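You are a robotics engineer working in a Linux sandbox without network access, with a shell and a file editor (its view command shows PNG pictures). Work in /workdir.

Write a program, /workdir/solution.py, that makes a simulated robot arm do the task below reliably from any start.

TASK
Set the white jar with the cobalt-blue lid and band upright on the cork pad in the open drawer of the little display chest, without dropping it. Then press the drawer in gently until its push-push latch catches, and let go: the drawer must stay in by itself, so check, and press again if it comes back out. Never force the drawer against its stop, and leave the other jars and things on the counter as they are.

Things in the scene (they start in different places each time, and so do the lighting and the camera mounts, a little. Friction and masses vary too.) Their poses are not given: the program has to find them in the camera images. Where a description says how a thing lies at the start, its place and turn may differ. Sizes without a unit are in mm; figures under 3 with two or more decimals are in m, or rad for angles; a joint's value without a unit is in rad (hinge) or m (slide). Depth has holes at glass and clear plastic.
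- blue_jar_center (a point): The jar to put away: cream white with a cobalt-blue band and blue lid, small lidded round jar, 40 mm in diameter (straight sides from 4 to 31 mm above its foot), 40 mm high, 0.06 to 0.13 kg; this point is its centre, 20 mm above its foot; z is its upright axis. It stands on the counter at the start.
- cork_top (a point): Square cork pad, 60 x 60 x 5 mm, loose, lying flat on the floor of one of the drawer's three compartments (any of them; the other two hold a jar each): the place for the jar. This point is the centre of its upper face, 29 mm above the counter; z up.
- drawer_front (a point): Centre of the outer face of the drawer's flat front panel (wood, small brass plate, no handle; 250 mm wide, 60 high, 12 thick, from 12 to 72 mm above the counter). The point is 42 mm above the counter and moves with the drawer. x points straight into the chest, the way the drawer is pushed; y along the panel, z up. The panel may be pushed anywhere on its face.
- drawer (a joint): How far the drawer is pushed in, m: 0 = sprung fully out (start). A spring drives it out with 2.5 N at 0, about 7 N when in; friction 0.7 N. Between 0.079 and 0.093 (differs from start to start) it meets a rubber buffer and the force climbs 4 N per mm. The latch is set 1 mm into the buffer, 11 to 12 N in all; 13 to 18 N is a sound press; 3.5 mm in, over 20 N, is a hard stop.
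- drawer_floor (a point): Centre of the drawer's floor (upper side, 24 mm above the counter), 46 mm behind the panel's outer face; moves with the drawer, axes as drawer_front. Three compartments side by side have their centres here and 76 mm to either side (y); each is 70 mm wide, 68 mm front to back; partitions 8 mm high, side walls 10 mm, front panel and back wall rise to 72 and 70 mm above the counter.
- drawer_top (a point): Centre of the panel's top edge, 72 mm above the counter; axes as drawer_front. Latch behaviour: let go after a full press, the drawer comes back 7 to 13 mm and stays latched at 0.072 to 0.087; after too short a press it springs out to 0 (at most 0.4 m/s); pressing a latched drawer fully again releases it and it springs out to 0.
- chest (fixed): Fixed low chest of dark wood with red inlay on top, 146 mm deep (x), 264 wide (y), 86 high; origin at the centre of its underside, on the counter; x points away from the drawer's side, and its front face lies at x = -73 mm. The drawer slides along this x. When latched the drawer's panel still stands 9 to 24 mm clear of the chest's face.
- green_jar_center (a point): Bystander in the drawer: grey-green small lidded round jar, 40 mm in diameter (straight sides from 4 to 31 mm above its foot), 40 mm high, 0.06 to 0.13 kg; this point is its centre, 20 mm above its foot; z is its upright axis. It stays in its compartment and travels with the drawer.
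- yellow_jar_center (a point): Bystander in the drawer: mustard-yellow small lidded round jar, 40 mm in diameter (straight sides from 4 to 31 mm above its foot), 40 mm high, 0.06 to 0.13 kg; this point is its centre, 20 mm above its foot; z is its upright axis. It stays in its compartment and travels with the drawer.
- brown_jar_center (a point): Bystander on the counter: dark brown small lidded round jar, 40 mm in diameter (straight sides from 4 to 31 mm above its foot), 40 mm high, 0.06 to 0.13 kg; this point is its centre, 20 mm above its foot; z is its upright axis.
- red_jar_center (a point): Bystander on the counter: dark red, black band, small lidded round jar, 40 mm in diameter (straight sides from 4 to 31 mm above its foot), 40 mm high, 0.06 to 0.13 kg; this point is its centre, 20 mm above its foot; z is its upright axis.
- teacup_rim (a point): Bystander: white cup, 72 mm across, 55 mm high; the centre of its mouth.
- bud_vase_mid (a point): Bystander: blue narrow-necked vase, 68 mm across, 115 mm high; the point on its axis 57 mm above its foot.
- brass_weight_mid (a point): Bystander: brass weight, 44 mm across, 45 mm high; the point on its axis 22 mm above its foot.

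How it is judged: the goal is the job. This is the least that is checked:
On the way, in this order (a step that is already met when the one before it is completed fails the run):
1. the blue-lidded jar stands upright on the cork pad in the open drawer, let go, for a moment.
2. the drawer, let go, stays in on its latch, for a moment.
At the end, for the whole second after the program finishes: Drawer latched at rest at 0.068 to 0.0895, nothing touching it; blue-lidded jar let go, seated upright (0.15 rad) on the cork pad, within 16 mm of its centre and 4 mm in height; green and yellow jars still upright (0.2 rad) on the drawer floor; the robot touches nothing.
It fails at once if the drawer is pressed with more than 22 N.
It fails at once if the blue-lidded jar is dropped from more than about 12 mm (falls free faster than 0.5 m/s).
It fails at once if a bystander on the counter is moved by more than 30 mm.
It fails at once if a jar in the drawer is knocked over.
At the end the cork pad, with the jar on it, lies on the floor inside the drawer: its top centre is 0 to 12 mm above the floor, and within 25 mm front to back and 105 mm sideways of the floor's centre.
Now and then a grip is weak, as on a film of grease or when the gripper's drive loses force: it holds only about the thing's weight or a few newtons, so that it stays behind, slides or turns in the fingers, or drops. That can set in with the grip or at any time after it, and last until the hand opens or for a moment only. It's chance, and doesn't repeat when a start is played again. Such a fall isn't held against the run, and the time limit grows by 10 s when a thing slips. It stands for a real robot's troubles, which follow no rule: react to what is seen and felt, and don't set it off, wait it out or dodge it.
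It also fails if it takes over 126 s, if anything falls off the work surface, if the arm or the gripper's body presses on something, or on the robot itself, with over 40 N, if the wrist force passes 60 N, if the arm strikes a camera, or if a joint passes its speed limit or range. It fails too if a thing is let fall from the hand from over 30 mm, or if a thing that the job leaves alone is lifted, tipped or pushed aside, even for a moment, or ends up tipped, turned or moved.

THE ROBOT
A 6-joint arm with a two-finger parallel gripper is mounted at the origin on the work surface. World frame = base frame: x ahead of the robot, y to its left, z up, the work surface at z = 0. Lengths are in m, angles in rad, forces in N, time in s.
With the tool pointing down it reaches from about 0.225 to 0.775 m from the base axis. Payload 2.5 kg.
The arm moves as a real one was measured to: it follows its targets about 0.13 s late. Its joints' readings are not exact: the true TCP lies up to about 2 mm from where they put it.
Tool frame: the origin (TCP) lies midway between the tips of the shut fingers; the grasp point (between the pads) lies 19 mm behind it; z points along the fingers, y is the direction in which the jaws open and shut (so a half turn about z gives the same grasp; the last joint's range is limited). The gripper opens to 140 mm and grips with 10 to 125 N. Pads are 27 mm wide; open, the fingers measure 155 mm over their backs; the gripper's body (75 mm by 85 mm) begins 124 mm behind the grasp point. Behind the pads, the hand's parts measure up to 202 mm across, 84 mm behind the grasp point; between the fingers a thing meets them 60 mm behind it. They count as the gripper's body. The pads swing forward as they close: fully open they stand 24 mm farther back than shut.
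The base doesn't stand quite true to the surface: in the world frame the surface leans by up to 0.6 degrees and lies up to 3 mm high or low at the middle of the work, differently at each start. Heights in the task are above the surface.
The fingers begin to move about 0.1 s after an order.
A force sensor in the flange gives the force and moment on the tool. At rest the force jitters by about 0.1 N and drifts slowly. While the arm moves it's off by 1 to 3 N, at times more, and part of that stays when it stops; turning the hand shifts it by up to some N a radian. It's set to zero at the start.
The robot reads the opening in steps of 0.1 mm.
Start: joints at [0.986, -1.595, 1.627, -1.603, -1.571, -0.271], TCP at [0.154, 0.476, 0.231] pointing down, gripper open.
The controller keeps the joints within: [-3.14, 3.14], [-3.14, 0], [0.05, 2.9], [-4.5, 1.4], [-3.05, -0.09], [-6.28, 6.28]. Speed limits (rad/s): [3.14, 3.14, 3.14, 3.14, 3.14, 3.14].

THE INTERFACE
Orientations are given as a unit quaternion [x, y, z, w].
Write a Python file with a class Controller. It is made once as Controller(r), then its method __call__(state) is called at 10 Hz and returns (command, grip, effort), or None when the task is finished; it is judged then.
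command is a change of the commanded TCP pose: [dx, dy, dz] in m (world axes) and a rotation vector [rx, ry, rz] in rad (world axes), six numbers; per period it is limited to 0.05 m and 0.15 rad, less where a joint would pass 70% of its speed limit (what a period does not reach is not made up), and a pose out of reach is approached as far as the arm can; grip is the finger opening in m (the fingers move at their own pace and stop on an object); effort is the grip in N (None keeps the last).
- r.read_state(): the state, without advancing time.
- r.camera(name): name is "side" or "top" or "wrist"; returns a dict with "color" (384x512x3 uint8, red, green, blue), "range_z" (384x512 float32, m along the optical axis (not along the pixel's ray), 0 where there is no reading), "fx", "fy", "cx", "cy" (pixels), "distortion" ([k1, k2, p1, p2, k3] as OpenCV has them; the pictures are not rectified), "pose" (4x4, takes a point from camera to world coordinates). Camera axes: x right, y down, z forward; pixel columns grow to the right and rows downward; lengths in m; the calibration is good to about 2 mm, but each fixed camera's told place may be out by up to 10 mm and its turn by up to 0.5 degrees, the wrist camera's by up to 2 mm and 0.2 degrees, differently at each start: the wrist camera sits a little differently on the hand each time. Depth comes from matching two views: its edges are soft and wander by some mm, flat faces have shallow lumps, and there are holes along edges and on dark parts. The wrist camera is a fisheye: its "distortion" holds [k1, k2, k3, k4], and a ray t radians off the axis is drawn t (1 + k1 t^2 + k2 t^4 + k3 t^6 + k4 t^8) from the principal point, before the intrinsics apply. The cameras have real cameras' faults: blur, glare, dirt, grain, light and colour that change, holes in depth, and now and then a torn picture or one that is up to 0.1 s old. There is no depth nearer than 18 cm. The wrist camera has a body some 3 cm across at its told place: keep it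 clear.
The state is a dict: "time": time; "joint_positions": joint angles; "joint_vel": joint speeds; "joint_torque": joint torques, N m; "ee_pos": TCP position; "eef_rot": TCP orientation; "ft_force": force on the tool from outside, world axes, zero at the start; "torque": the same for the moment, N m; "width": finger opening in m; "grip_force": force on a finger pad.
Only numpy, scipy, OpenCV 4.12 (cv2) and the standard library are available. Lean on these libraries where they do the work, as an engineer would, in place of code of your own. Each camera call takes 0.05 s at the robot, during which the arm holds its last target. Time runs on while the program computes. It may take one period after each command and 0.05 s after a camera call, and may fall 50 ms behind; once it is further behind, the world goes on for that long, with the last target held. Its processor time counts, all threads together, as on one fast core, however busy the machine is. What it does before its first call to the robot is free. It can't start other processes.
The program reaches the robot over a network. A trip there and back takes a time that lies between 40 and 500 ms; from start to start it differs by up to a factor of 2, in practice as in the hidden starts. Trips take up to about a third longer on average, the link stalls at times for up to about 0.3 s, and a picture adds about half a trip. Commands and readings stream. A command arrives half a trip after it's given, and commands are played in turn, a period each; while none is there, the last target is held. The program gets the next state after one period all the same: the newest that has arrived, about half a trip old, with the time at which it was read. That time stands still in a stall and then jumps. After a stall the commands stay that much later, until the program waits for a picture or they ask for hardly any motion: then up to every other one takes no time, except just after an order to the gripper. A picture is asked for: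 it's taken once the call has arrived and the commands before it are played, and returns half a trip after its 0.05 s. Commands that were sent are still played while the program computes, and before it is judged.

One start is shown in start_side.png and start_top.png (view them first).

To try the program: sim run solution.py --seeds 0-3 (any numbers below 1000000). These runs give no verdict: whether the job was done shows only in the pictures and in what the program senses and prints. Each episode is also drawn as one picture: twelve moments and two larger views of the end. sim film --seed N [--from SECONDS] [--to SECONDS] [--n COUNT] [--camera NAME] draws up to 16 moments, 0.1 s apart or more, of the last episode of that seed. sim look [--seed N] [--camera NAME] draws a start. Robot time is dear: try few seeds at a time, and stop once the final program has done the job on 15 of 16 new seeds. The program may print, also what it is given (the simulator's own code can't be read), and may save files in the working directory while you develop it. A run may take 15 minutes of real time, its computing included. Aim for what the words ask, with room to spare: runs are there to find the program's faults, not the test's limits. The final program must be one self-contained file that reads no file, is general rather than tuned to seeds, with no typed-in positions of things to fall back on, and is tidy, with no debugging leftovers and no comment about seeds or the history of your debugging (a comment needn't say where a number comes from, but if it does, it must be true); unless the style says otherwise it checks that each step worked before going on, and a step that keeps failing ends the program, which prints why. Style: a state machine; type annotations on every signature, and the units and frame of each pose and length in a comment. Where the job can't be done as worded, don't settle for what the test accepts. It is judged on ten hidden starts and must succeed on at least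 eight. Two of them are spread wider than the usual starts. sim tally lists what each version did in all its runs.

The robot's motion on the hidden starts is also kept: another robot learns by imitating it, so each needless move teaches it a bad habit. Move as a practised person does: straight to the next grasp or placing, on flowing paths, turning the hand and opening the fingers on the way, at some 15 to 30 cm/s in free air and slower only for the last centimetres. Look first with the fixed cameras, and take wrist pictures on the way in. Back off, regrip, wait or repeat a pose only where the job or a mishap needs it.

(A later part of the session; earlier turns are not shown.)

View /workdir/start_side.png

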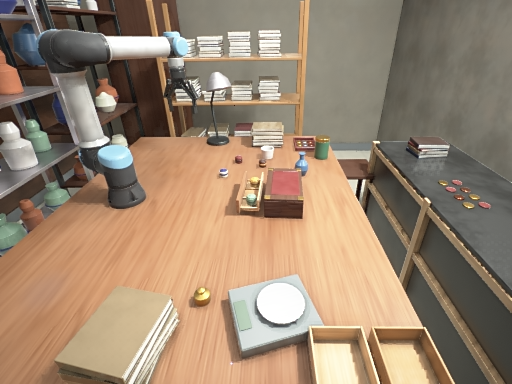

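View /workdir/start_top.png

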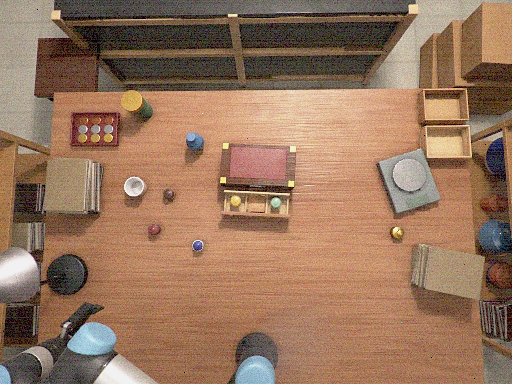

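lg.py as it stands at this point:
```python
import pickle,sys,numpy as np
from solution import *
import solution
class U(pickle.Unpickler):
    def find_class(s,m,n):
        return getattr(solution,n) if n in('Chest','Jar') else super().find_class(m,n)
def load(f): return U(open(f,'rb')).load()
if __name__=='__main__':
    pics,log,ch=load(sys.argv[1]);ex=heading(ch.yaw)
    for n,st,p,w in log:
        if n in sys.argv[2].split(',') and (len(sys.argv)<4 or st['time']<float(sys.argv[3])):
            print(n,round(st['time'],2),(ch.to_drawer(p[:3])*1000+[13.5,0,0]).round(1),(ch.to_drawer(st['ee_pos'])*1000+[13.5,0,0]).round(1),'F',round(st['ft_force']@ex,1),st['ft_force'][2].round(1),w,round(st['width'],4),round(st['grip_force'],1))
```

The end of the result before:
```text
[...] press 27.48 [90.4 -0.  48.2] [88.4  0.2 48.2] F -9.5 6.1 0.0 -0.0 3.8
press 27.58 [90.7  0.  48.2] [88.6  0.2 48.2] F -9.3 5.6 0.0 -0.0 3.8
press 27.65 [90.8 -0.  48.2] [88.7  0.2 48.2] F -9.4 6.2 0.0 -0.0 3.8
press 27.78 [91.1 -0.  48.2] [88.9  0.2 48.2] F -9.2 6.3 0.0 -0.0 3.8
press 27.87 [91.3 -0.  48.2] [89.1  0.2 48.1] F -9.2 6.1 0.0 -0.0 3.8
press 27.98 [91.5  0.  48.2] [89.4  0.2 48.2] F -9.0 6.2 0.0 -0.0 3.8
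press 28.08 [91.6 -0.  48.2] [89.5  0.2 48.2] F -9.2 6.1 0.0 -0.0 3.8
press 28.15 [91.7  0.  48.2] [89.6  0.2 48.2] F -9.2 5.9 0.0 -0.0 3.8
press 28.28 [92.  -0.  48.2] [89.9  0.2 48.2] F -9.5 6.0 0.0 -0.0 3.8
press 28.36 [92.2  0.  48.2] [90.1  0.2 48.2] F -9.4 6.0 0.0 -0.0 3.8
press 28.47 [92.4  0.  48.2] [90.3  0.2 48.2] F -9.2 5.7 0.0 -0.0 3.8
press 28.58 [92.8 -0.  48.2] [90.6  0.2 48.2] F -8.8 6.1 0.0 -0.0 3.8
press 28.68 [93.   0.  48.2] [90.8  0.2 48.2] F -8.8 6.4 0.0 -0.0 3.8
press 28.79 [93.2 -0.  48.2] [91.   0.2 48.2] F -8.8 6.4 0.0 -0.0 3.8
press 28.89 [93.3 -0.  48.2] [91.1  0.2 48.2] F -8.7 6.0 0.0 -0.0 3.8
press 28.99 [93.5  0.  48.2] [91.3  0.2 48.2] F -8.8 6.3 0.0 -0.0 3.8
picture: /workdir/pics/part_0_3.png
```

```bash
cd /workdir; python3 lg.py data/run_578757247.pkl press,check_latch | tail -n +108 | awk 'NR%2==1'; python3 lg.py data/run_876723886.pkl place;  python3 lg.py data/run_876723886.pkl press,check_latch | awk 'NR%3==0'
```

View /workdir/pics/part_0_3.png

```text
press 28.89 [93.3 -0.  48.2] [91.1  0.2 48.2] F -8.7 6.0 0.0 -0.0 3.8
press 29.09 [93.5  0.  48.2] [91.5  0.2 48.2] F -9.5 6.0 0.0 -0.0 4.0
press 29.27 [94.   0.  48.3] [91.9  0.2 48.2] F -9.3 6.0 0.0 -0.0 4.0
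press 29.49 [94.5 -0.  48.3] [92.5  0.2 48.2] F -9.4 6.4 0.0 -0.0 4.0
press 29.68 [94.7 -0.  48.3] [92.8  0.2 48.2] F -9.8 6.6 0.0 -0.0 4.0
press 29.88 [94.9  0.  48.3] [93.   0.2 48.2] F -10.0 6.6 0.0 -0.0 4.1
press 30.07 [95.4  0.  48.3] [93.4  0.2 48.2] F -9.6 6.2 0.0 -0.0 4.1
press 30.27 [95.6 -0.  48.3] [93.8  0.2 48.2] F -10.6 6.9 0.0 -0.0 4.3
press 30.48 [95.7 -0.  48.3] [94.   0.2 48.2] F -11.0 7.4 0.0 -0.0 4.6
press 30.68 [95.9  0.  48.3] [94.3  0.2 48.2] F -11.9 8.2 0.0 0.0 5.0
press 30.88 [96.  -0.  48.3] [94.6  0.2 48.2] F -12.1 8.5 0.0 0.0 5.4
press 31.08 [96.   0.  48.3] [94.8  0.2 48.2] F -12.7 8.9 0.0 0.0 5.6
press 31.27 [96.1 -0.  48.3] [94.9  0.2 48.2] F -12.8 9.1 0.0 0.0 5.8
press 31.48 [96.1 -0.  48.3] [95.   0.2 48.2] F -13.4 9.2 0.0 0.0 5.9
press 31.68 [96.1 -0.  48.3] [95.1  0.2 48.2] F -13.4 9.5 0.0 0.0 6.0
press 31.88 [96.1 -0.  48.3] [95.1  0.2 48.2] F -13.5 9.6 0.0 0.0 6.1
press 32.09 [96.1 -0.  48.3] [95.1  0.2 48.2] F -14.1 9.7 0.0 0.0 6.2
press 32.29 [96.1 -0.  48.3] [95.1  0.2 48.2] F -14.0 9.5 0.0 0.0 6.2
press 32.48 [96.1 -0.  48.3] [95.2  0.2 48.2] F -13.9 9.9 0.0 0.0 6.2
press 32.68 [96.1 -0.  48.3] [95.2  0.2 48.2] F -14.1 9.7 0.0 0.0 6.2
press 32.88 [96.1  0.  48.3] [95.2  0.2 48.2] F -14.1 9.6 0.0 0.0 6.2
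press 33.08 [96.1  0.  48.3] [95.2  0.2 48.2] F -14.0 9.8 0.0 0.0 6.2
press 33.29 [96.1  0.  48.3] [95.2  0.2 48.2] F -14.0 9.7 0.0 0.0 6.2
press 33.49 [96.1  0.  48.3] [95.2  0.2 48.2] F -14.1 9.7 0.0 0.0 6.2
press 33.67 [96.1  0.  48.3] [95.2  0.2 48.2] F -14.2 9.7 0.0 0.0 6.2
press 33.88 [96.1  0.  48.3] [95.2  0.2 48.2] F -14.5 9.9 0.0 0.0 6.2
press 34.09 [96.1  0.  48.3] [95.2  0.2 48.2] F -14.0 9.7 0.0 0.0 6.2
press 34.28 [96.1  0.  48.3] [95.2  0.2 48.2] F -14.3 10.2 0.0 0.0 6.2
press 34.46 [96.1  0.  48.3] [95.2  0.2 48.2] F -14.1 9.8 0.0 0.0 6.2
press 34.69 [96.1  0.  48.3] [95.2  0.2 48.2] F -13.9 9.6 0.0 0.0 6.2
press 34.88 [96.1  0.  48.3] [95.2  0.2 48.2] F -14.2 10.0 0.0 0.0 6.2
press 35.09 [96.1  0.  48.3] [95.2  0.2 48.2] F -14.0 9.9 0.0 0.0 6.2
press 35.27 [96.1  0.  48.3] [95.2  0.2 48.2] F -14.1 9.6 0.0 0.0 6.2
press 35.49 [96.1  0.  48.3] [95.2  0.2 48.2] F -13.8 9.9 0.0 0.0 6.2
press 35.67 [96.1  0.  48.3] [95.2  0.2 48.2] F -14.4 9.6 0.0 0.0 6.2
press 35.88 [96.1  0.  48.3] [95.2  0.2 48.2] F -13.9 9.7 0.0 0.0 6.2
press 36.08 [96.1 -0.  48.3] [95.2  0.2 48.2] F -14.0 9.8 0.0 0.0 6.2
press 36.29 [96.1 -0.  48.3] [95.2  0.2 48.2] F -14.1 9.8 0.0 0.0 6.2
press 36.48 [96.1 -0.  48.3] [95.2  0.2 48.2] F -13.9 9.8 0.0 0.0 6.2
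press 36.68 [96.1 -0.  48.3] [95.2  0.2 48.2] F -13.9 9.4 0.0 0.0 6.2
press 36.88 [96.1 -0.  48.3] [95.2  0.2 48.2] F -14.1 9.7 0.0 0.0 6.2
press 37.09 [96.1 -0.  48.3] [95.2  0.2 48.2] F -13.9 9.6 0.0 0.0 6.2
press 37.25 [96.1 -0.  48.3] [95.2  0.2 48.2] F -14.1 9.7 0.0 0.0 6.2
press 37.48 [96.1 -0.  48.3] [95.2  0.2 48.2] F -13.9 9.6 0.0 0.0 6.2
press 37.59 [96.2  0.  48.3] [95.2  0.2 48.2] F -14.0 9.6 0.0 0.0 6.2
press 37.89 [96.2  0.  48.3] [95.2  0.2 48.2] F -14.1 9.7 0.0 0.0 6.2
press 38.09 [96.2  0.  48.3] [95.2  0.2 48.2] F -14.3 9.7 0.0 0.0 6.2
press 38.29 [96.2  0.  48.3] [95.2  0.2 48.2] F -14.3 9.6 0.0 0.0 6.2
press 38.48 [96.2  0.  48.3] [95.2  0.2 48.2] F -14.4 9.8 0.0 0.0 6.3
press 38.69 [96.2  0.  48.3] [95.2  0.2 48.2] F -14.2 9.9 0.0 0.0 6.3
press 38.89 [96.2  0.  48.3] [95.2  0.2 48.2] F -14.0 9.6 0.0 0.0 6.3
press 39.09 [96.2  0.  48.3] [95.2  0.2 48.2] F -14.0 9.9 0.0 0.0 6.3
press 39.29 [96.2  0.  48.3] [95.2  0.2 48.2] F -14.1 9.9 0.0 0.0 6.3
press 39.48 [96.2  0.  48.3] [95.2  0.2 48.2] F -14.3 9.7 0.0 0.0 6.3
press 39.67 [96.2  0.  48.3] [95.2  0.2 48.2] F -14.4 9.6 0.0 0.0 6.3
press 39.89 [95.5  0.  48.3] [95.2  0.2 48.2] F -14.0 9.7 0.0 0.0 6.3
press 40.09 [85.8  0.  48.2] [95.2  0.2 48.2] F -14.2 9.5 0.0 0.0 6.3
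press 40.27 [72.1  0.  48.1] [95.2  0.2 48.2] F -14.6 9.8 0.0 0.0 6.3
press 40.47 [64.6  0.  48.1] [95.2  0.2 48.2] F -14.2 9.7 0.0 0.0 6.3
check_latch 40.69 [64.2  0.  48.1] [93.2  0.2 48.1] F -6.7 3.6 0.0 0.0 2.8
check_latch 40.88 [64.2  0.  48.1] [83.7  0.  48.2] F -0.4 -0.2 0.0 0.0 0.0
place 10.44 [ 59.6   2.5 108.4] [ 60.5  17.4 109. ] F -3.0 0.5 0.02 0.0389 20.1
place 11.4 [ 60.4   1.4 104.5] [ 59.5   2.7 109. ] F -2.7 -0.7 0.02 0.0389 20.1
place 11.5 [61.9 -0.6 94.4] [ 59.4   2.7 109. ] F -2.7 -1.0 0.02 0.0389 20.1
place 11.57 [62.5 -1.4 78.1] [ 59.5   2.7 109. ] F -2.6 -1.0 0.02 0.0389 20.1
place 11.68 [62.5 -1.5 60.9] [ 59.4   2.7 109. ] F -2.7 -1.1 0.02 0.0389 20.1
place 11.8 [62.5 -1.5 48.8] [ 59.5   2.6 108.9] F -2.9 -0.9 0.02 0.0389 20.1
place 11.89 [62.5 -1.5 42.5] [ 59.7   2.4 108.1] F -2.7 -0.2 0.02 0.0389 20.1
place 11.97 [62.5 -1.5 39.3] [ 60.3   1.6 105.4] F -3.3 0.5 0.02 0.0389 20.1
place 12.09 [62.5 -1.5 37.5] [61.6 -0.1 96.5] F -2.3 -0.4 0.02 0.0389 20.1
place 12.2 [62.5 -1.5 37.1] [62.4 -1.2 82.5] F -3.0 0.4 0.02 0.0389 20.1
place 12.29 [62.5 -1.5 37.1] [62.5 -1.4 67.8] F -2.7 -0.6 0.02 0.0389 20.1
place 12.38 [62.5 -1.5 37.1] [62.4 -1.4 55.3] F -2.8 -2.3 0.02 0.0389 20.1
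place 12.5 [62.5 -1.5 37.1] [62.3 -1.4 45.2] F -3.4 -0.4 0.02 0.0389 20.1
place 12.6 [62.5 -1.5 37.1] [62.4 -1.4 40.7] F -3.2 -0.4 0.02 0.0389 20.1
place 12.65 [62.5 -1.5 37.1] [62.4 -1.4 39.3] F -3.0 -0.1 0.02 0.0389 20.1
place 12.79 [62.5 -1.5 37.1] [62.6 -1.5 37.5] F -4.9 5.4 0.055 0.0389 20.5
place 12.88 [62.5 -1.5 37.1] [62.6 -1.5 37.5] F -4.9 6.1 0.055 0.0389 20.6
place 12.99 [62.5 -1.5 37.1] [62.7 -1.5 37.5] F -4.9 6.3 0.055 0.0389 20.6
press 15.81 [-10.8  -0.2  48.9] [-15.9  -0.2  48.9] F -3.1 0.4 0.0 0.0 0.0
press 16.12 [ 1.1 -0.2 48.8] [-15.8  -0.2  48.9] F -3.5 -0.0 0.0 0.0 0.0
press 16.4 [23.2 -0.1 48.8] [-12.6  -0.2  48.9] F -3.6 0.0 0.0 0.0 0.0
press 16.72 [50.2 -0.1 48.7] [-1.3 -0.2 48.8] F -3.7 0.2 0.0 0.0 0.0
press 17.01 [71.6 -0.  48.6] [17.1 -0.2 48.7] F -8.5 3.2 0.0 0.0 2.6
press 17.32 [73.3  0.  48.6] [45.2 -0.2 48.6] F -10.1 1.8 0.0 0.0 3.3
press 17.62 [74.4 -0.  48.6] [67.8 -0.2 48.5] F -10.0 2.9 0.0 0.0 3.5
press 17.93 [75.5 -0.  48.6] [72.5 -0.2 48.5] F -10.0 3.9 0.0 0.0 3.4
press 18.18 [76.  -0.  48.6] [73.4 -0.2 48.5] F -10.2 4.1 0.0 0.0 3.4
press 18.52 [76.9 -0.  48.6] [74.6 -0.2 48.5] F -10.4 4.1 0.0 0.0 3.4
press 18.78 [77.6  0.  48.6] [75.3 -0.2 48.5] F -10.5 3.7 0.0 0.0 3.4
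press 19.12 [78.3 -0.  48.6] [76.1 -0.2 48.5] F -10.9 3.4 0.0 0.0 3.5
press 19.41 [79.3 -0.  48.6] [76.9 -0.2 48.5] F -9.9 3.7 0.0 0.0 3.5
press 19.72 [79.8  0.  48.6] [77.5 -0.2 48.5] F -10.7 3.9 0.0 0.0 3.5
press 20.02 [80.8  0.  48.6] [78.5 -0.2 48.5] F -10.5 3.4 0.0 0.0 3.5
press 20.32 [81.3  0.  48.6] [79.  -0.2 48.5] F -10.7 3.4 0.0 0.0 3.5
press 20.6 [82.1  0.  48.5] [79.8 -0.2 48.5] F -10.7 3.6 0.0 0.0 3.6
press 20.92 [82.7  0.  48.5] [80.5 -0.2 48.5] F -11.0 3.7 0.0 0.0 3.6
press 21.22 [83.6 -0.  48.5] [81.3 -0.2 48.5] F -10.4 4.0 0.0 0.0 3.6
press 21.51 [84.2 -0.  48.5] [81.9 -0.2 48.5] F -10.7 3.8 0.0 0.0 3.6
press 21.82 [85.   0.  48.5] [82.7 -0.2 48.5] F -10.1 4.3 0.0 0.0 3.6
press 22.11 [85.6  0.  48.5] [83.4 -0.2 48.5] F -10.9 4.1 0.0 0.0 3.8
press 22.42 [86.3 -0.  48.5] [84.1 -0.2 48.5] F -11.1 4.4 0.0 0.0 3.8
press 22.7 [86.9  0.  48.5] [84.7 -0.2 48.5] F -11.3 4.5 0.0 0.0 3.9
press 23.02 [87.6 -0.  48.5] [85.4 -0.2 48.5] F -10.8 4.6 0.0 0.0 3.9
press 23.32 [87.9  0.  48.5] [86.  -0.2 48.5] F -12.0 5.1 0.0 0.0 4.4
press 23.62 [88.2 -0.  48.5] [86.5 -0.2 48.4] F -13.4 6.5 0.0 0.0 5.1
press 23.9 [88.3  0.  48.5] [86.9 -0.2 48.4] F -14.1 6.9 0.0 0.0 5.6
press 24.21 [88.4 -0.  48.5] [87.  -0.2 48.4] F -14.8 7.1 0.0 0.0 5.8
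press 24.52 [88.4  0.  48.5] [87.2 -0.2 48.4] F -14.9 7.0 0.0 0.0 6.0
press 24.82 [88.4  0.  48.5] [87.2 -0.2 48.4] F -15.2 7.3 0.0 0.0 6.1
press 25.12 [88.4  0.  48.5] [87.2 -0.2 48.4] F -15.5 7.5 0.0 0.0 6.2
press 25.42 [88.4  0.  48.5] [87.3 -0.2 48.5] F -15.8 7.4 0.0 0.0 6.2
press 25.73 [88.5  0.  48.5] [87.3 -0.2 48.4] F -15.3 7.7 0.0 0.0 6.2
press 26.02 [88.5  0.  48.5] [87.3 -0.2 48.5] F -15.5 7.4 0.0 0.0 6.2
press 26.31 [88.5  0.  48.5] [87.3 -0.2 48.5] F -15.6 7.6 0.0 0.0 6.3
press 26.62 [88.5  0.  48.5] [87.3 -0.2 48.4] F -15.4 7.5 0.0 0.0 6.3
press 26.92 [88.5  0.  48.5] [87.3 -0.2 48.5] F -15.6 7.7 0.0 0.0 6.3
press 27.22 [88.5  0.  48.5] [87.3 -0.2 48.4] F -15.5 7.5 0.0 0.0 6.3
press 27.52 [88.5  0.  48.5] [87.3 -0.2 48.4] F -15.6 7.6 0.0 0.0 6.3
press 27.82 [88.5  0.  48.5] [87.3 -0.2 48.5] F -15.5 7.6 0.0 0.0 6.3
press 28.12 [88.5  0.  48.5] [87.3 -0.2 48.4] F -15.6 7.8 0.0 0.0 6.3
press 28.42 [88.5  0.  48.5] [87.3 -0.2 48.4] F -15.4 7.5 0.0 0.0 6.3
press 28.72 [88.5  0.  48.5] [87.3 -0.2 48.5] F -15.6 7.8 0.0 0.0 6.3
press 29.02 [88.5  0.  48.5] [87.3 -0.2 48.4] F -15.4 7.6 0.0 0.0 6.3
press 29.31 [88.5  0.  48.5] [87.3 -0.2 48.5] F -15.6 7.8 0.0 0.0 6.3
press 29.61 [88.5  0.  48.5] [87.3 -0.2 48.4] F -15.5 7.8 0.0 0.0 6.3
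press 29.92 [88.5  0.  48.5] [87.3 -0.2 48.4] F -15.4 7.9 0.0 0.0 6.3
press 30.22 [88.5  0.  48.5] [87.3 -0.2 48.5] F -15.6 7.7 0.0 0.0 6.3
press 30.51 [88.5  0.  48.5] [87.3 -0.2 48.5] F -15.4 7.4 0.0 0.0 6.3
press 30.82 [88.5  0.  48.5] [87.3 -0.2 48.5] F -15.5 7.4 0.0 0.0 6.3
press 31.11 [88.5  0.  48.5] [87.3 -0.2 48.4] F -15.5 7.3 0.0 0.0 6.3
press 31.42 [88.5  0.  48.5] [87.3 -0.2 48.4] F -15.1 7.6 0.0 0.0 6.3
press 31.68 [88.5  0.  48.5] [87.3 -0.2 48.4] F -15.5 7.6 0.0 0.0 6.3
press 32.01 [88.5  0.  48.5] [87.3 -0.2 48.5] F -15.7 7.7 0.0 0.0 6.3
press 32.32 [88.5  0.  48.5] [87.3 -0.2 48.4] F -16.0 7.8 0.0 0.0 6.3
press 32.62 [88.5  0.  48.5] [87.3 -0.2 48.4] F -15.8 7.4 0.0 0.0 6.3
press 32.92 [88.5  0.  48.5] [87.3 -0.2 48.5] F -15.7 7.6 0.0 0.0 6.3
press 33.21 [88.5  0.  48.5] [87.4 -0.2 48.4] F -15.5 7.7 0.0 0.0 6.3
press 33.5 [88.5  0.  48.5] [87.3 -0.2 48.4] F -15.5 7.9 0.0 0.0 6.3
press 33.82 [88.5  0.  48.5] [87.3 -0.2 48.4] F -15.5 7.7 0.0 0.0 6.3
press 34.08 [88.5  0.  48.5] [87.3 -0.2 48.4] F -15.9 7.5 0.0 0.0 6.3
press 34.42 [88.5  0.  48.5] [87.4 -0.2 48.5] F -15.7 7.5 0.0 0.0 6.3
press 34.72 [88.5  0.  48.5] [87.3 -0.2 48.4] F -15.6 7.6 0.0 0.0 6.3
press 35.01 [88.5  0.  48.5] [87.3 -0.2 48.4] F -15.7 7.8 0.0 0.0 6.3
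press 35.31 [88.5  0.  48.5] [87.3 -0.3 48.5] F -15.8 7.7 0.0 0.0 6.3
press 35.62 [88.5  0.  48.5] [87.4 -0.2 48.4] F -15.7 7.8 0.0 0.0 6.3
press 35.92 [88.5  0.  48.5] [87.3 -0.2 48.4] F -15.8 7.8 0.0 0.0 6.3
press 36.22 [88.5  0.  48.5] [87.3 -0.2 48.4] F -15.9 7.7 0.0 0.0 6.3
press 36.52 [88.5  0.  48.5] [87.3 -0.2 48.4] F -15.8 7.9 0.0 0.0 6.3
press 36.82 [88.5  0.  48.5] [87.3 -0.2 48.4] F -15.7 7.6 0.0 0.0 6.3
press 37.1 [88.5  0.  48.5] [87.4 -0.2 48.5] F -15.6 8.1 0.0 0.0 6.3
press 37.42 [84.3  0.  48.5] [87.4 -0.2 48.5] F -15.7 7.8 0.0 0.0 6.3
press 37.7 [64.4 -0.  48.7] [87.3 -0.2 48.4] F -15.9 7.9 0.0 0.0 6.3
press 38.02 [56.5 -0.  48.7] [84.9 -0.3 48.4] F -8.2 1.7 0.0 0.0 2.6
check_latch 38.32 [56.5 -0.  48.7] [68.3 -0.  48.6] F -3.8 0.3 0.0 0.0 0.0
```

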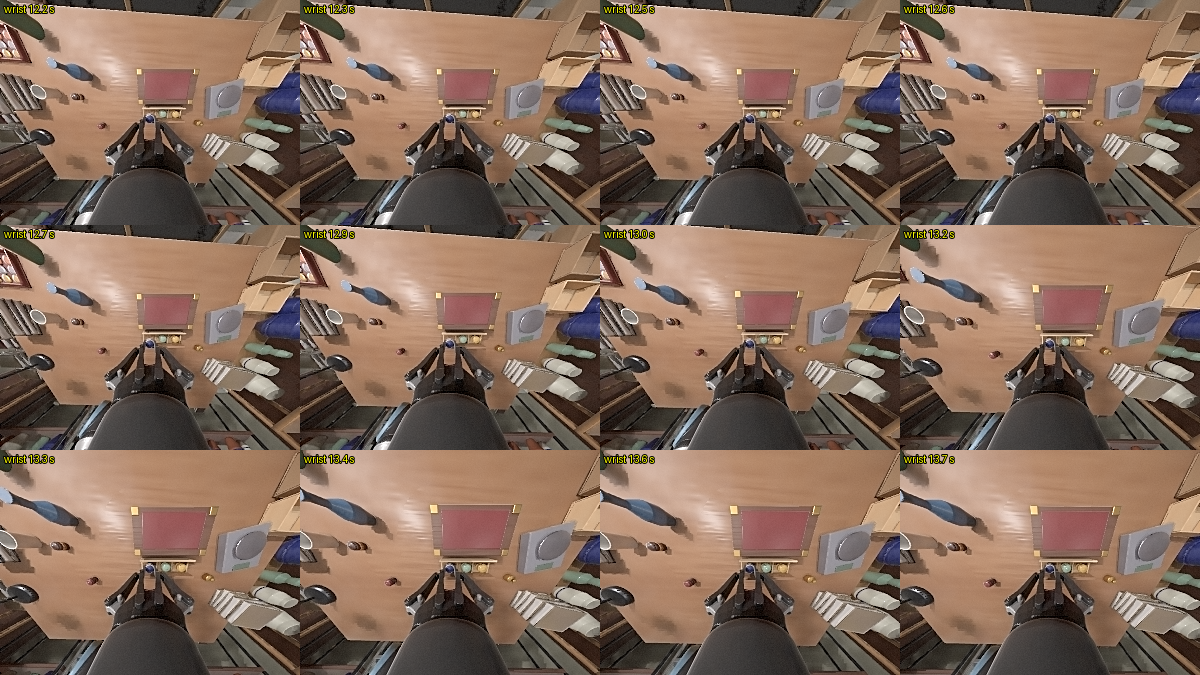

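```bash
cd /workdir; cat > t3.py <<'E'
def _hook(s,out):
    if s.name=='place':
        print(round(s.state['time'],2),(s.target[:3]*1000).round(1),(s.state['ee_pos']*1000).round(1),s.state['ft_force'].round(1),s.state['width'],round(s.state['grip_force'],1),s.view.plane.round(4))
        if s.k==1: pickle.dump((s.pics,s.log,s.chest),open('/workdir/data/s3.pkl','wb'))
    if s.name=='press': return None
    return out
Controller.hook=_hook
E
cat solution.py devtail.py t3.py > dev.py; sim run dev.py --seeds 3
```

```text
seed 3: ran (19.31 s, 0.62 s of it while the program computed)
  peaks (forces smoothed over 0.04 s; joint_speed as a share of its limit): {'wrist_N': 9.48, 'joint_speed': 0.31}
  printed:
    0.0 survey -> REACH 
    0.5 reach -> GRASP [0.4289 0.4438 0.0198] [ 0.01 -0.    1.  ] yaw 0.41
    3.9 grasp -> CARRY held [  0.   0. -12.] pitch 0.00 w 0.0387 f 20.2
    7.2 carry -> PLACE held [ -1.3   0.  -12.1] pitch 0.00 w 0.0387 f 20.0
    11.9 [ 523.7 -121.9  107.9] [ 523.7 -121.8  108.5] [-0.3 -1.2 -1.7] 0.03874 20.0 [ 0.0122  0.0029 -0.0083]
    12.15 [ 523.5 -122.   103.7] [ 523.7 -121.8  108.5] [-0.3 -1.1 -1.4] 0.03874 20.0 [ 0.0122  0.0029 -0.0083]
    12.27 [ 523.3 -122.2   93.2] [ 523.7 -121.8  108.5] [-0.6 -1.  -1.4] 0.03874 20.0 [ 0.0122  0.0029 -0.0083]
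    12.36 [ 523.2 -122.3   76.7] [ 523.6 -121.8  108.5] [ 0.2 -0.9 -1.4] 0.03874 20.0 [ 0.0122  0.0029 -0.0083]
    12.46 [ 523.1 -122.3   59.2] [ 523.6 -121.8  108.5] [-0.1 -1.2 -1.5] 0.03874 20.0 [ 0.0122  0.0029 -0.0083]
    12.56 [ 523.1 -122.3   46.7] [ 523.6 -121.8  108.5] [-0.2 -1.1 -1.4] 0.03874 20.0 [ 0.0122  0.0029 -0.0083]
    12.65 [ 523.1 -122.3   40. ] [ 523.7 -121.8  108.5] [-0.2 -1.1 -1.5] 0.03874 20.0 [ 0.0122  0.0029 -0.0083]
    12.77 [ 523.1 -122.3   36.6] [ 523.7 -121.9  107.7] [-0.1 -1.3 -0.6] 0.03874 20.0 [ 0.0122  0.0029 -0.0083]
    12.87 [ 523.1 -122.3   34.8] [ 523.7 -122.   104.2] [-0.1 -1.2 -0.2] 0.03874 20.0 [ 0.0122  0.0029 -0.0083]
    12.97 [ 523.1 -122.3   34.2] [ 523.4 -122.1   96.6] [ 1.1 -1.3 -0.6] 0.03874 20.0 [ 0.0122  0.0029 -0.0083]
    13.05 [ 523.1 -122.3   34.1] [ 523.5 -122.3   87.3] [ 0.6 -1.4 -1.2] 0.03874 20.0 [ 0.0122  0.0029 -0.0083]
    13.13 [ 523.1 -122.3   34.1] [ 523.4 -122.4   76.2] [ 0.2 -1.6  0.4] 0.03874 20.0 [ 0.0122  0.0029 -0.0083]
    13.27 [ 523.1 -122.3   34.1] [ 523.2 -122.3   56.5] [-0.9 -2.  -2.5] 0.03874 20.0 [ 0.0122  0.0029 -0.0083]
    13.36 [ 523.1 -122.3   34.1] [ 523.  -122.2   46.6] [ 0.5 -1.5 -0.9] 0.03874 20.0 [ 0.0122  0.0029 -0.0083]
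    13.46 [ 523.1 -122.3   34.1] [ 523.  -122.2   40.2] [ 0.6 -1.3 -1. ] 0.03874 20.0 [ 0.0122  0.0029 -0.0083]
    13.51 [ 523.1 -122.3   34.1] [ 523.1 -122.3   38.2] [ 0.7 -1.  -1.3] 0.03874 20.0 [ 0.0122  0.0029 -0.0083]
    13.66 [ 523.1 -122.3   34.1] [ 523.  -122.2   34.9] [-0.3 -0.9  1.1] 0.03874 20.2 [ 0.0122  0.0029 -0.0083]
    13.77 [ 523.1 -122.3   34.1] [ 523.3 -122.4   34.7] [-2.7 -0.8  8. ] 0.03874 20.6 [ 0.0122  0.0029 -0.0083]
    13.84 [ 523.1 -122.3   34.1] [ 523.4 -122.4   34.7] [-2.6 -0.2  8.4] 0.03874 20.7 [ 0.0122  0.0029 -0.0083]
    13.97 [ 523.1 -122.3   34.1] [ 523.4 -122.4   34.7] [-2.5 -0.3  8.6] 0.03874 20.7 [ 0.0122  0.0029 -0.0083]
    14.07 [ 523.1 -122.3   34.1] [ 523.4 -122.4   34.7] [-2.6  0.   8.7] 0.03874 20.7 [ 0.0122  0.0029 -0.0083]
    14.17 [ 523.1 -122.3   34.1] [ 523.4 -122.4   34.7] [-2.8 -0.1  8.7] 0.03874 20.7 [ 0.0122  0.0029 -0.0083]
    14.27 [ 523.1 -122.3   34.1] [ 523.4 -122.4   34.7] [-3.   0.1  8.8] 0.03874 20.7 [ 0.0122  0.0029 -0.0083]
    14.37 [ 523.1 -122.3   34.1] [ 523.4 -122.4   34.7] [-2.5 -0.   8.8] 0.03874 20.7 [ 0.0122  0.0029 -0.0083]
    14.47 [ 523.1 -122.3   34.1] [ 523.4 -122.4   34.6] [-2.8 -0.2  8.7] 0.03874 20.7 [ 0.0122  0.0029 -0.0083]
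    14.57 [ 523.1 -122.3   34.1] [ 523.4 -122.4   34.7] [-2.6 -0.1  8.5] 0.03874 20.7 [ 0.0122  0.0029 -0.0083]
    14.66 [ 523.1 -122.3   34.1] [ 523.4 -122.4   34.7] [-2.8 -0.1  8.8] 0.03874 20.7 [ 0.0122  0.0029 -0.0083]
    14.76 [ 523.1 -122.3   34.1] [ 523.4 -122.4   34.7] [-2.7 -0.3  8.6] 0.03874 20.7 [ 0.0122  0.0029 -0.0083]
    14.86 [ 523.1 -122.3   34.1] [ 523.4 -122.4   34.6] [-2.5 -0.4  8.7] 0.03874 20.7 [ 0.0122  0.0029 -0.0083]
    11.9 place -> WITHDRAW 
       pad error [ 0.3 -0.4 -0. ] [-0.02 -0.    1.  ]
    15.0 withdraw -> PRESS 
    /workdir/data/run_623073298.pkl
seed 3 drawn, picture: /workdir/pics/film_13_3.png
1 run
```

```bash
cd /workdir; python3 -c "
import cv2,numpy as np
a=cv2.imread('pics/film_12_3.png');print(a.shape)
b=cv2.imread('pics/part_0_3.png')
t=[cv2.resize(b[225*(i//4)+100:225*(i//4)+145,300*(i%4)+128:300*(i%4)+173],(270,270),interpolation=cv2.INTER_CUBIC) for i in range(12)]
e=cv2.resize(a[675+190:675+298,246:354],(540,540),interpolation=cv2.INTER_CUBIC)
cv2.imwrite('m.png',np.hstack([np.vstack([np.hstack(t[:4]),np.hstack(t[4:8]),np.hstack(t[8:])]),np.vstack([e,np.zeros((270,540,3),np.uint8)])]))"
```

View /workdir/m.png

```text
(1125, 1200, 3)
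```

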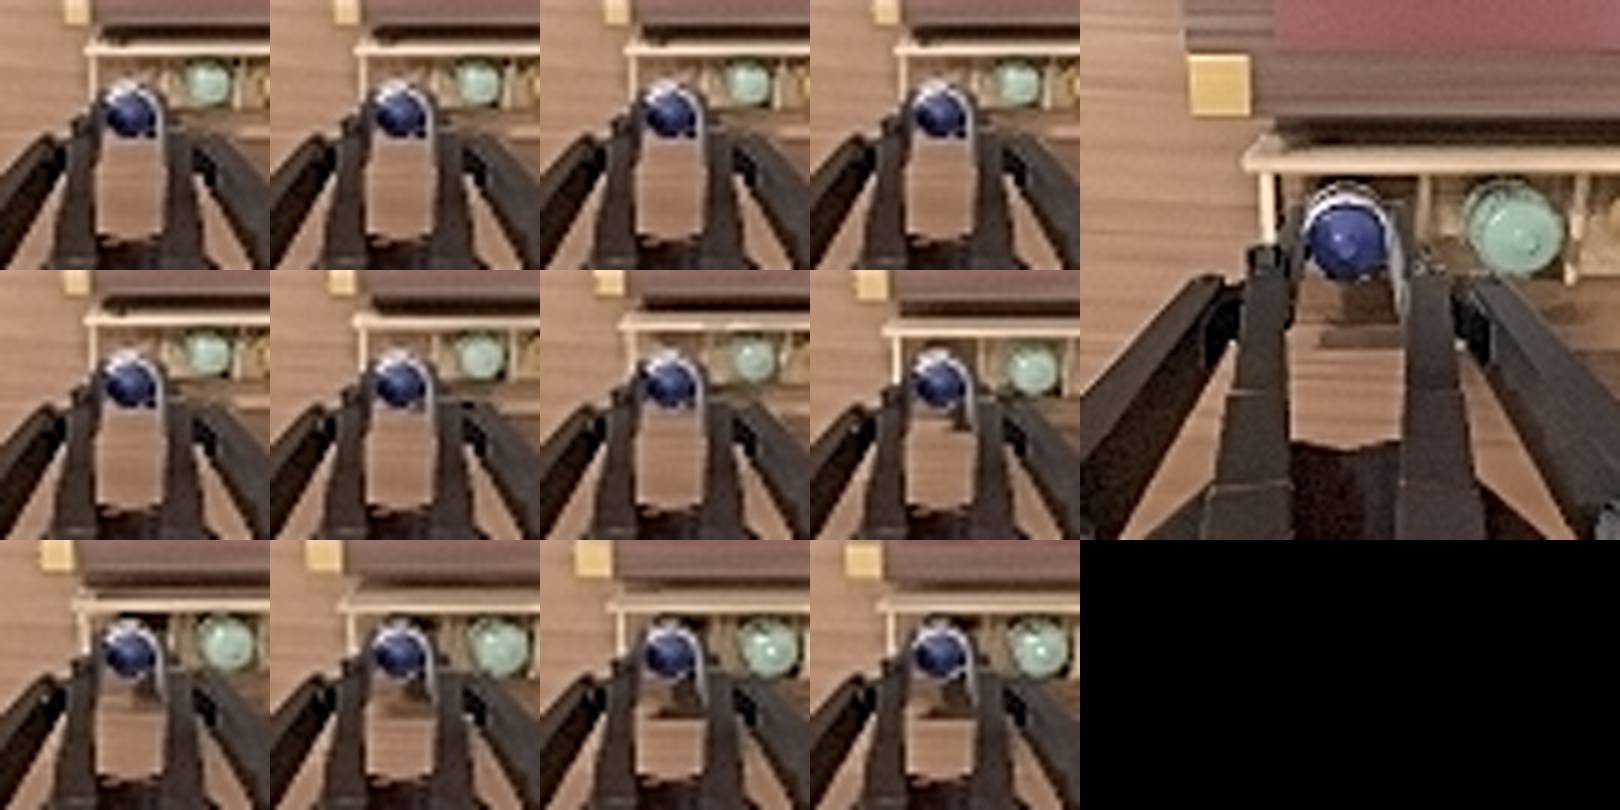

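```bash
cd /workdir; python3 -c "
import cv2,numpy as np
b=cv2.imread('pics/part_0_3.png').astype(float)
for i in range(12):
    t=b[225*(i//4)+110:225*(i//4)+128,300*(i%4)+142:300*(i%4)+158];w=np.clip(t[...,0]-t[...,1]-12,0,25)
    print(i,(w.sum(1)@np.arange(18)/w.sum()).round(2),(w>10).sum())
"
cat > t3.py <<'E'
GRIP_EFFORT=10.0
_pl=_Base.place
def _place(s):
    s.held_at=s.held_at-[0,0,.007]
    return (yield from _pl(s))
_Base.place=_place
def _hook(s,out):
    if s.name=='place' and s.k>9:
        print(round(s.state['time'],2),(s.target[2]*1000).round(1),(s.state['ee_pos'][2]*1000).round(1),s.state['ft_force'].round(1),s.state['width'],round(s.state['grip_force'],1))
    if s.name=='press': return None
    return out
Controller.hook=_hook
E
cat solution.py devtail.py t3.py > dev.py; sim run dev.py --seeds 2-3
```

```text
0 8.41 23
1 8.41 23
2 8.4 23
3 8.41 23
4 8.42 22
5 8.44 22
6 8.43 22
7 8.35 23
8 8.36 23
9 8.37 23
10 8.44 21
11 8.43 21
seed 2: ran (17.74 s, 0.57 s of it while the program computed)
  peaks (forces smoothed over 0.04 s; joint_speed as a share of its limit): {'wrist_N': 29.03, 'joint_speed': 0.29}
  printed:
    0.0 survey -> REACH 
    0.5 reach -> GRASP [0.457  0.3056 0.0194] [-0.01 -0.01  1.  ] yaw 0.35
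    4.0 grasp -> CARRY held [  0.   0. -12.] pitch 0.00 w 0.0393 f 11.1
    6.6 carry -> PLACE held [ -0.4   0.3 -11.8] pitch 0.00 w 0.0393 f 11.0
    11.53 30.0 103.1 [-1.1 -0.9  0.1] 0.039335999999999996 11.0
    11.62 29.8 90.9 [-0.2 -0.7 -0.8] 0.039335999999999996 11.0
    11.73 29.8 71.9 [-1.1  0.1 -0.9] 0.039335999999999996 11.0
    11.82 29.8 57.7 [-1.  -1.5 -0.7] 0.039335999999999996 11.0
    11.89 29.8 47.6 [-1.4 -1.5 -1.2] 0.039335999999999996 11.0
    12.03 29.8 36.2 [-1.6 -0.7  9.6] 0.039335999999999996 12.0
    12.1 29.8 34.6 [-3.9  3.8 25. ] 0.039485 13.1
    12.24 29.8 32.2 [-3.6  3.9 26.6] 0.039485 14.0
    12.32 29.8 31.7 [-4.   4.1 27.4] 0.039485 14.2
    12.39 29.8 31.5 [-3.9  4.1 27.7] 0.039485 14.2
    12.53 29.8 31.4 [-4.4  4.2 28.4] 0.039485 14.3
    12.6 29.8 31.4 [-4.4  4.2 28.3] 0.039485 14.3
    12.74 29.8 31.4 [-4.4  4.5 28.4] 0.039485 14.3
    12.82 29.8 31.4 [-4.4  4.2 28.5] 0.039485 14.3
    12.94 29.8 31.4 [-4.4  4.2 28.7] 0.039485 14.3
    13.02 29.8 31.4 [-4.3  4.1 28.5] 0.039485 14.3
    13.14 29.8 31.4 [-4.2  4.4 28.4] 0.039485 14.3
    13.25 29.8 31.4 [-4.6  4.5 28.9] 0.039485 14.3
    13.32 29.8 31.4 [-4.2  4.4 28.5] 0.039485 14.3
    13.44 29.8 31.4 [-4.2  4.3 28.5] 0.039485 14.3
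    10.5 place -> WITHDRAW 
       pad error [ 0.  -0.6 -0.6] [ 0.   -0.01  1.  ]
    13.5 withdraw -> PRESS 
    /workdir/data/run_987321207.pkl
seed 3: ran (19.28 s, 0.59 s of it while the program computed)
  peaks (forces smoothed over 0.04 s; joint_speed as a share of its limit): {'wrist_N': 31.14, 'joint_speed': 0.31}
  printed:
    0.0 survey -> REACH 
    0.5 reach -> GRASP [0.4289 0.4438 0.0198] [ 0.01 -0.    1.  ] yaw 0.41
    3.9 grasp -> CARRY held [  0.   0. -12.] pitch 0.00 w 0.0393 f 10.9
    7.2 carry -> PLACE held [ -1.3   0.1 -12.1] pitch 0.00 w 0.0393 f 10.8
    12.93 27.3 96.5 [ 0.8 -0.4 -0.7] 0.039335999999999996 10.8
    12.99 27.1 90.4 [ 0.4 -0.9  0.1] 0.039335999999999996 10.8
    13.12 27.1 73.0 [-0.3 -1.9 -0.3] 0.039335999999999996 10.8
    13.23 27.1 54.0 [-0.6 -2.4 -1.7] 0.039335999999999996 10.8
    13.32 27.1 43.3 [-0.7 -2.3 -0.6] 0.039335999999999996 10.8
    13.43 27.1 34.6 [-1.8 -1.1  5.1] 0.039335999999999996 11.3
    13.5 27.1 32.6 [-2.8  3.9 26.6] 0.039335999999999996 12.8
    13.62 27.1 30.2 [-2.8  3.4 27.8] 0.039335999999999996 13.6
    13.73 27.1 29.4 [-3.   3.9 29.1] 0.039335999999999996 13.9
    13.81 27.1 29.3 [-3.4  3.9 29.3] 0.039335999999999996 13.9
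    13.93 27.1 29.2 [-3.6  4.2 30.1] 0.039335999999999996 14.0
    14.03 27.1 29.2 [-3.9  4.2 30.3] 0.039335999999999996 14.0
    14.13 27.1 29.2 [-3.6  4.4 30.1] 0.039335999999999996 14.0
    14.23 27.1 29.2 [-3.5  4.5 30. ] 0.039335999999999996 14.0
    14.33 27.1 29.2 [-3.9  4.8 30.5] 0.039335999999999996 14.0
    14.43 27.1 29.2 [-3.3  4.6 30.4] 0.039335999999999996 14.0
    14.53 27.1 29.2 [-3.3  4.6 29.8] 0.039335999999999996 14.0
    14.62 27.1 29.2 [-3.6  4.4 30.2] 0.039335999999999996 14.0
    14.72 27.1 29.2 [-3.7  4.4 30.2] 0.039335999999999996 14.0
    14.83 27.1 29.2 [-4.1  4.5 30.2] 0.039335999999999996 14.0
    11.9 place -> WITHDRAW 
       pad error [-0.3 -0.6 -0.1] [-0.01  0.    1.  ]
    14.9 withdraw -> PRESS 
    /workdir/data/run_426424291.pkl
seed 2 drawn, picture: /workdir/pics/film_15_2.png
seed 3 drawn, picture: /workdir/pics/film_15_3.png
2 run
```

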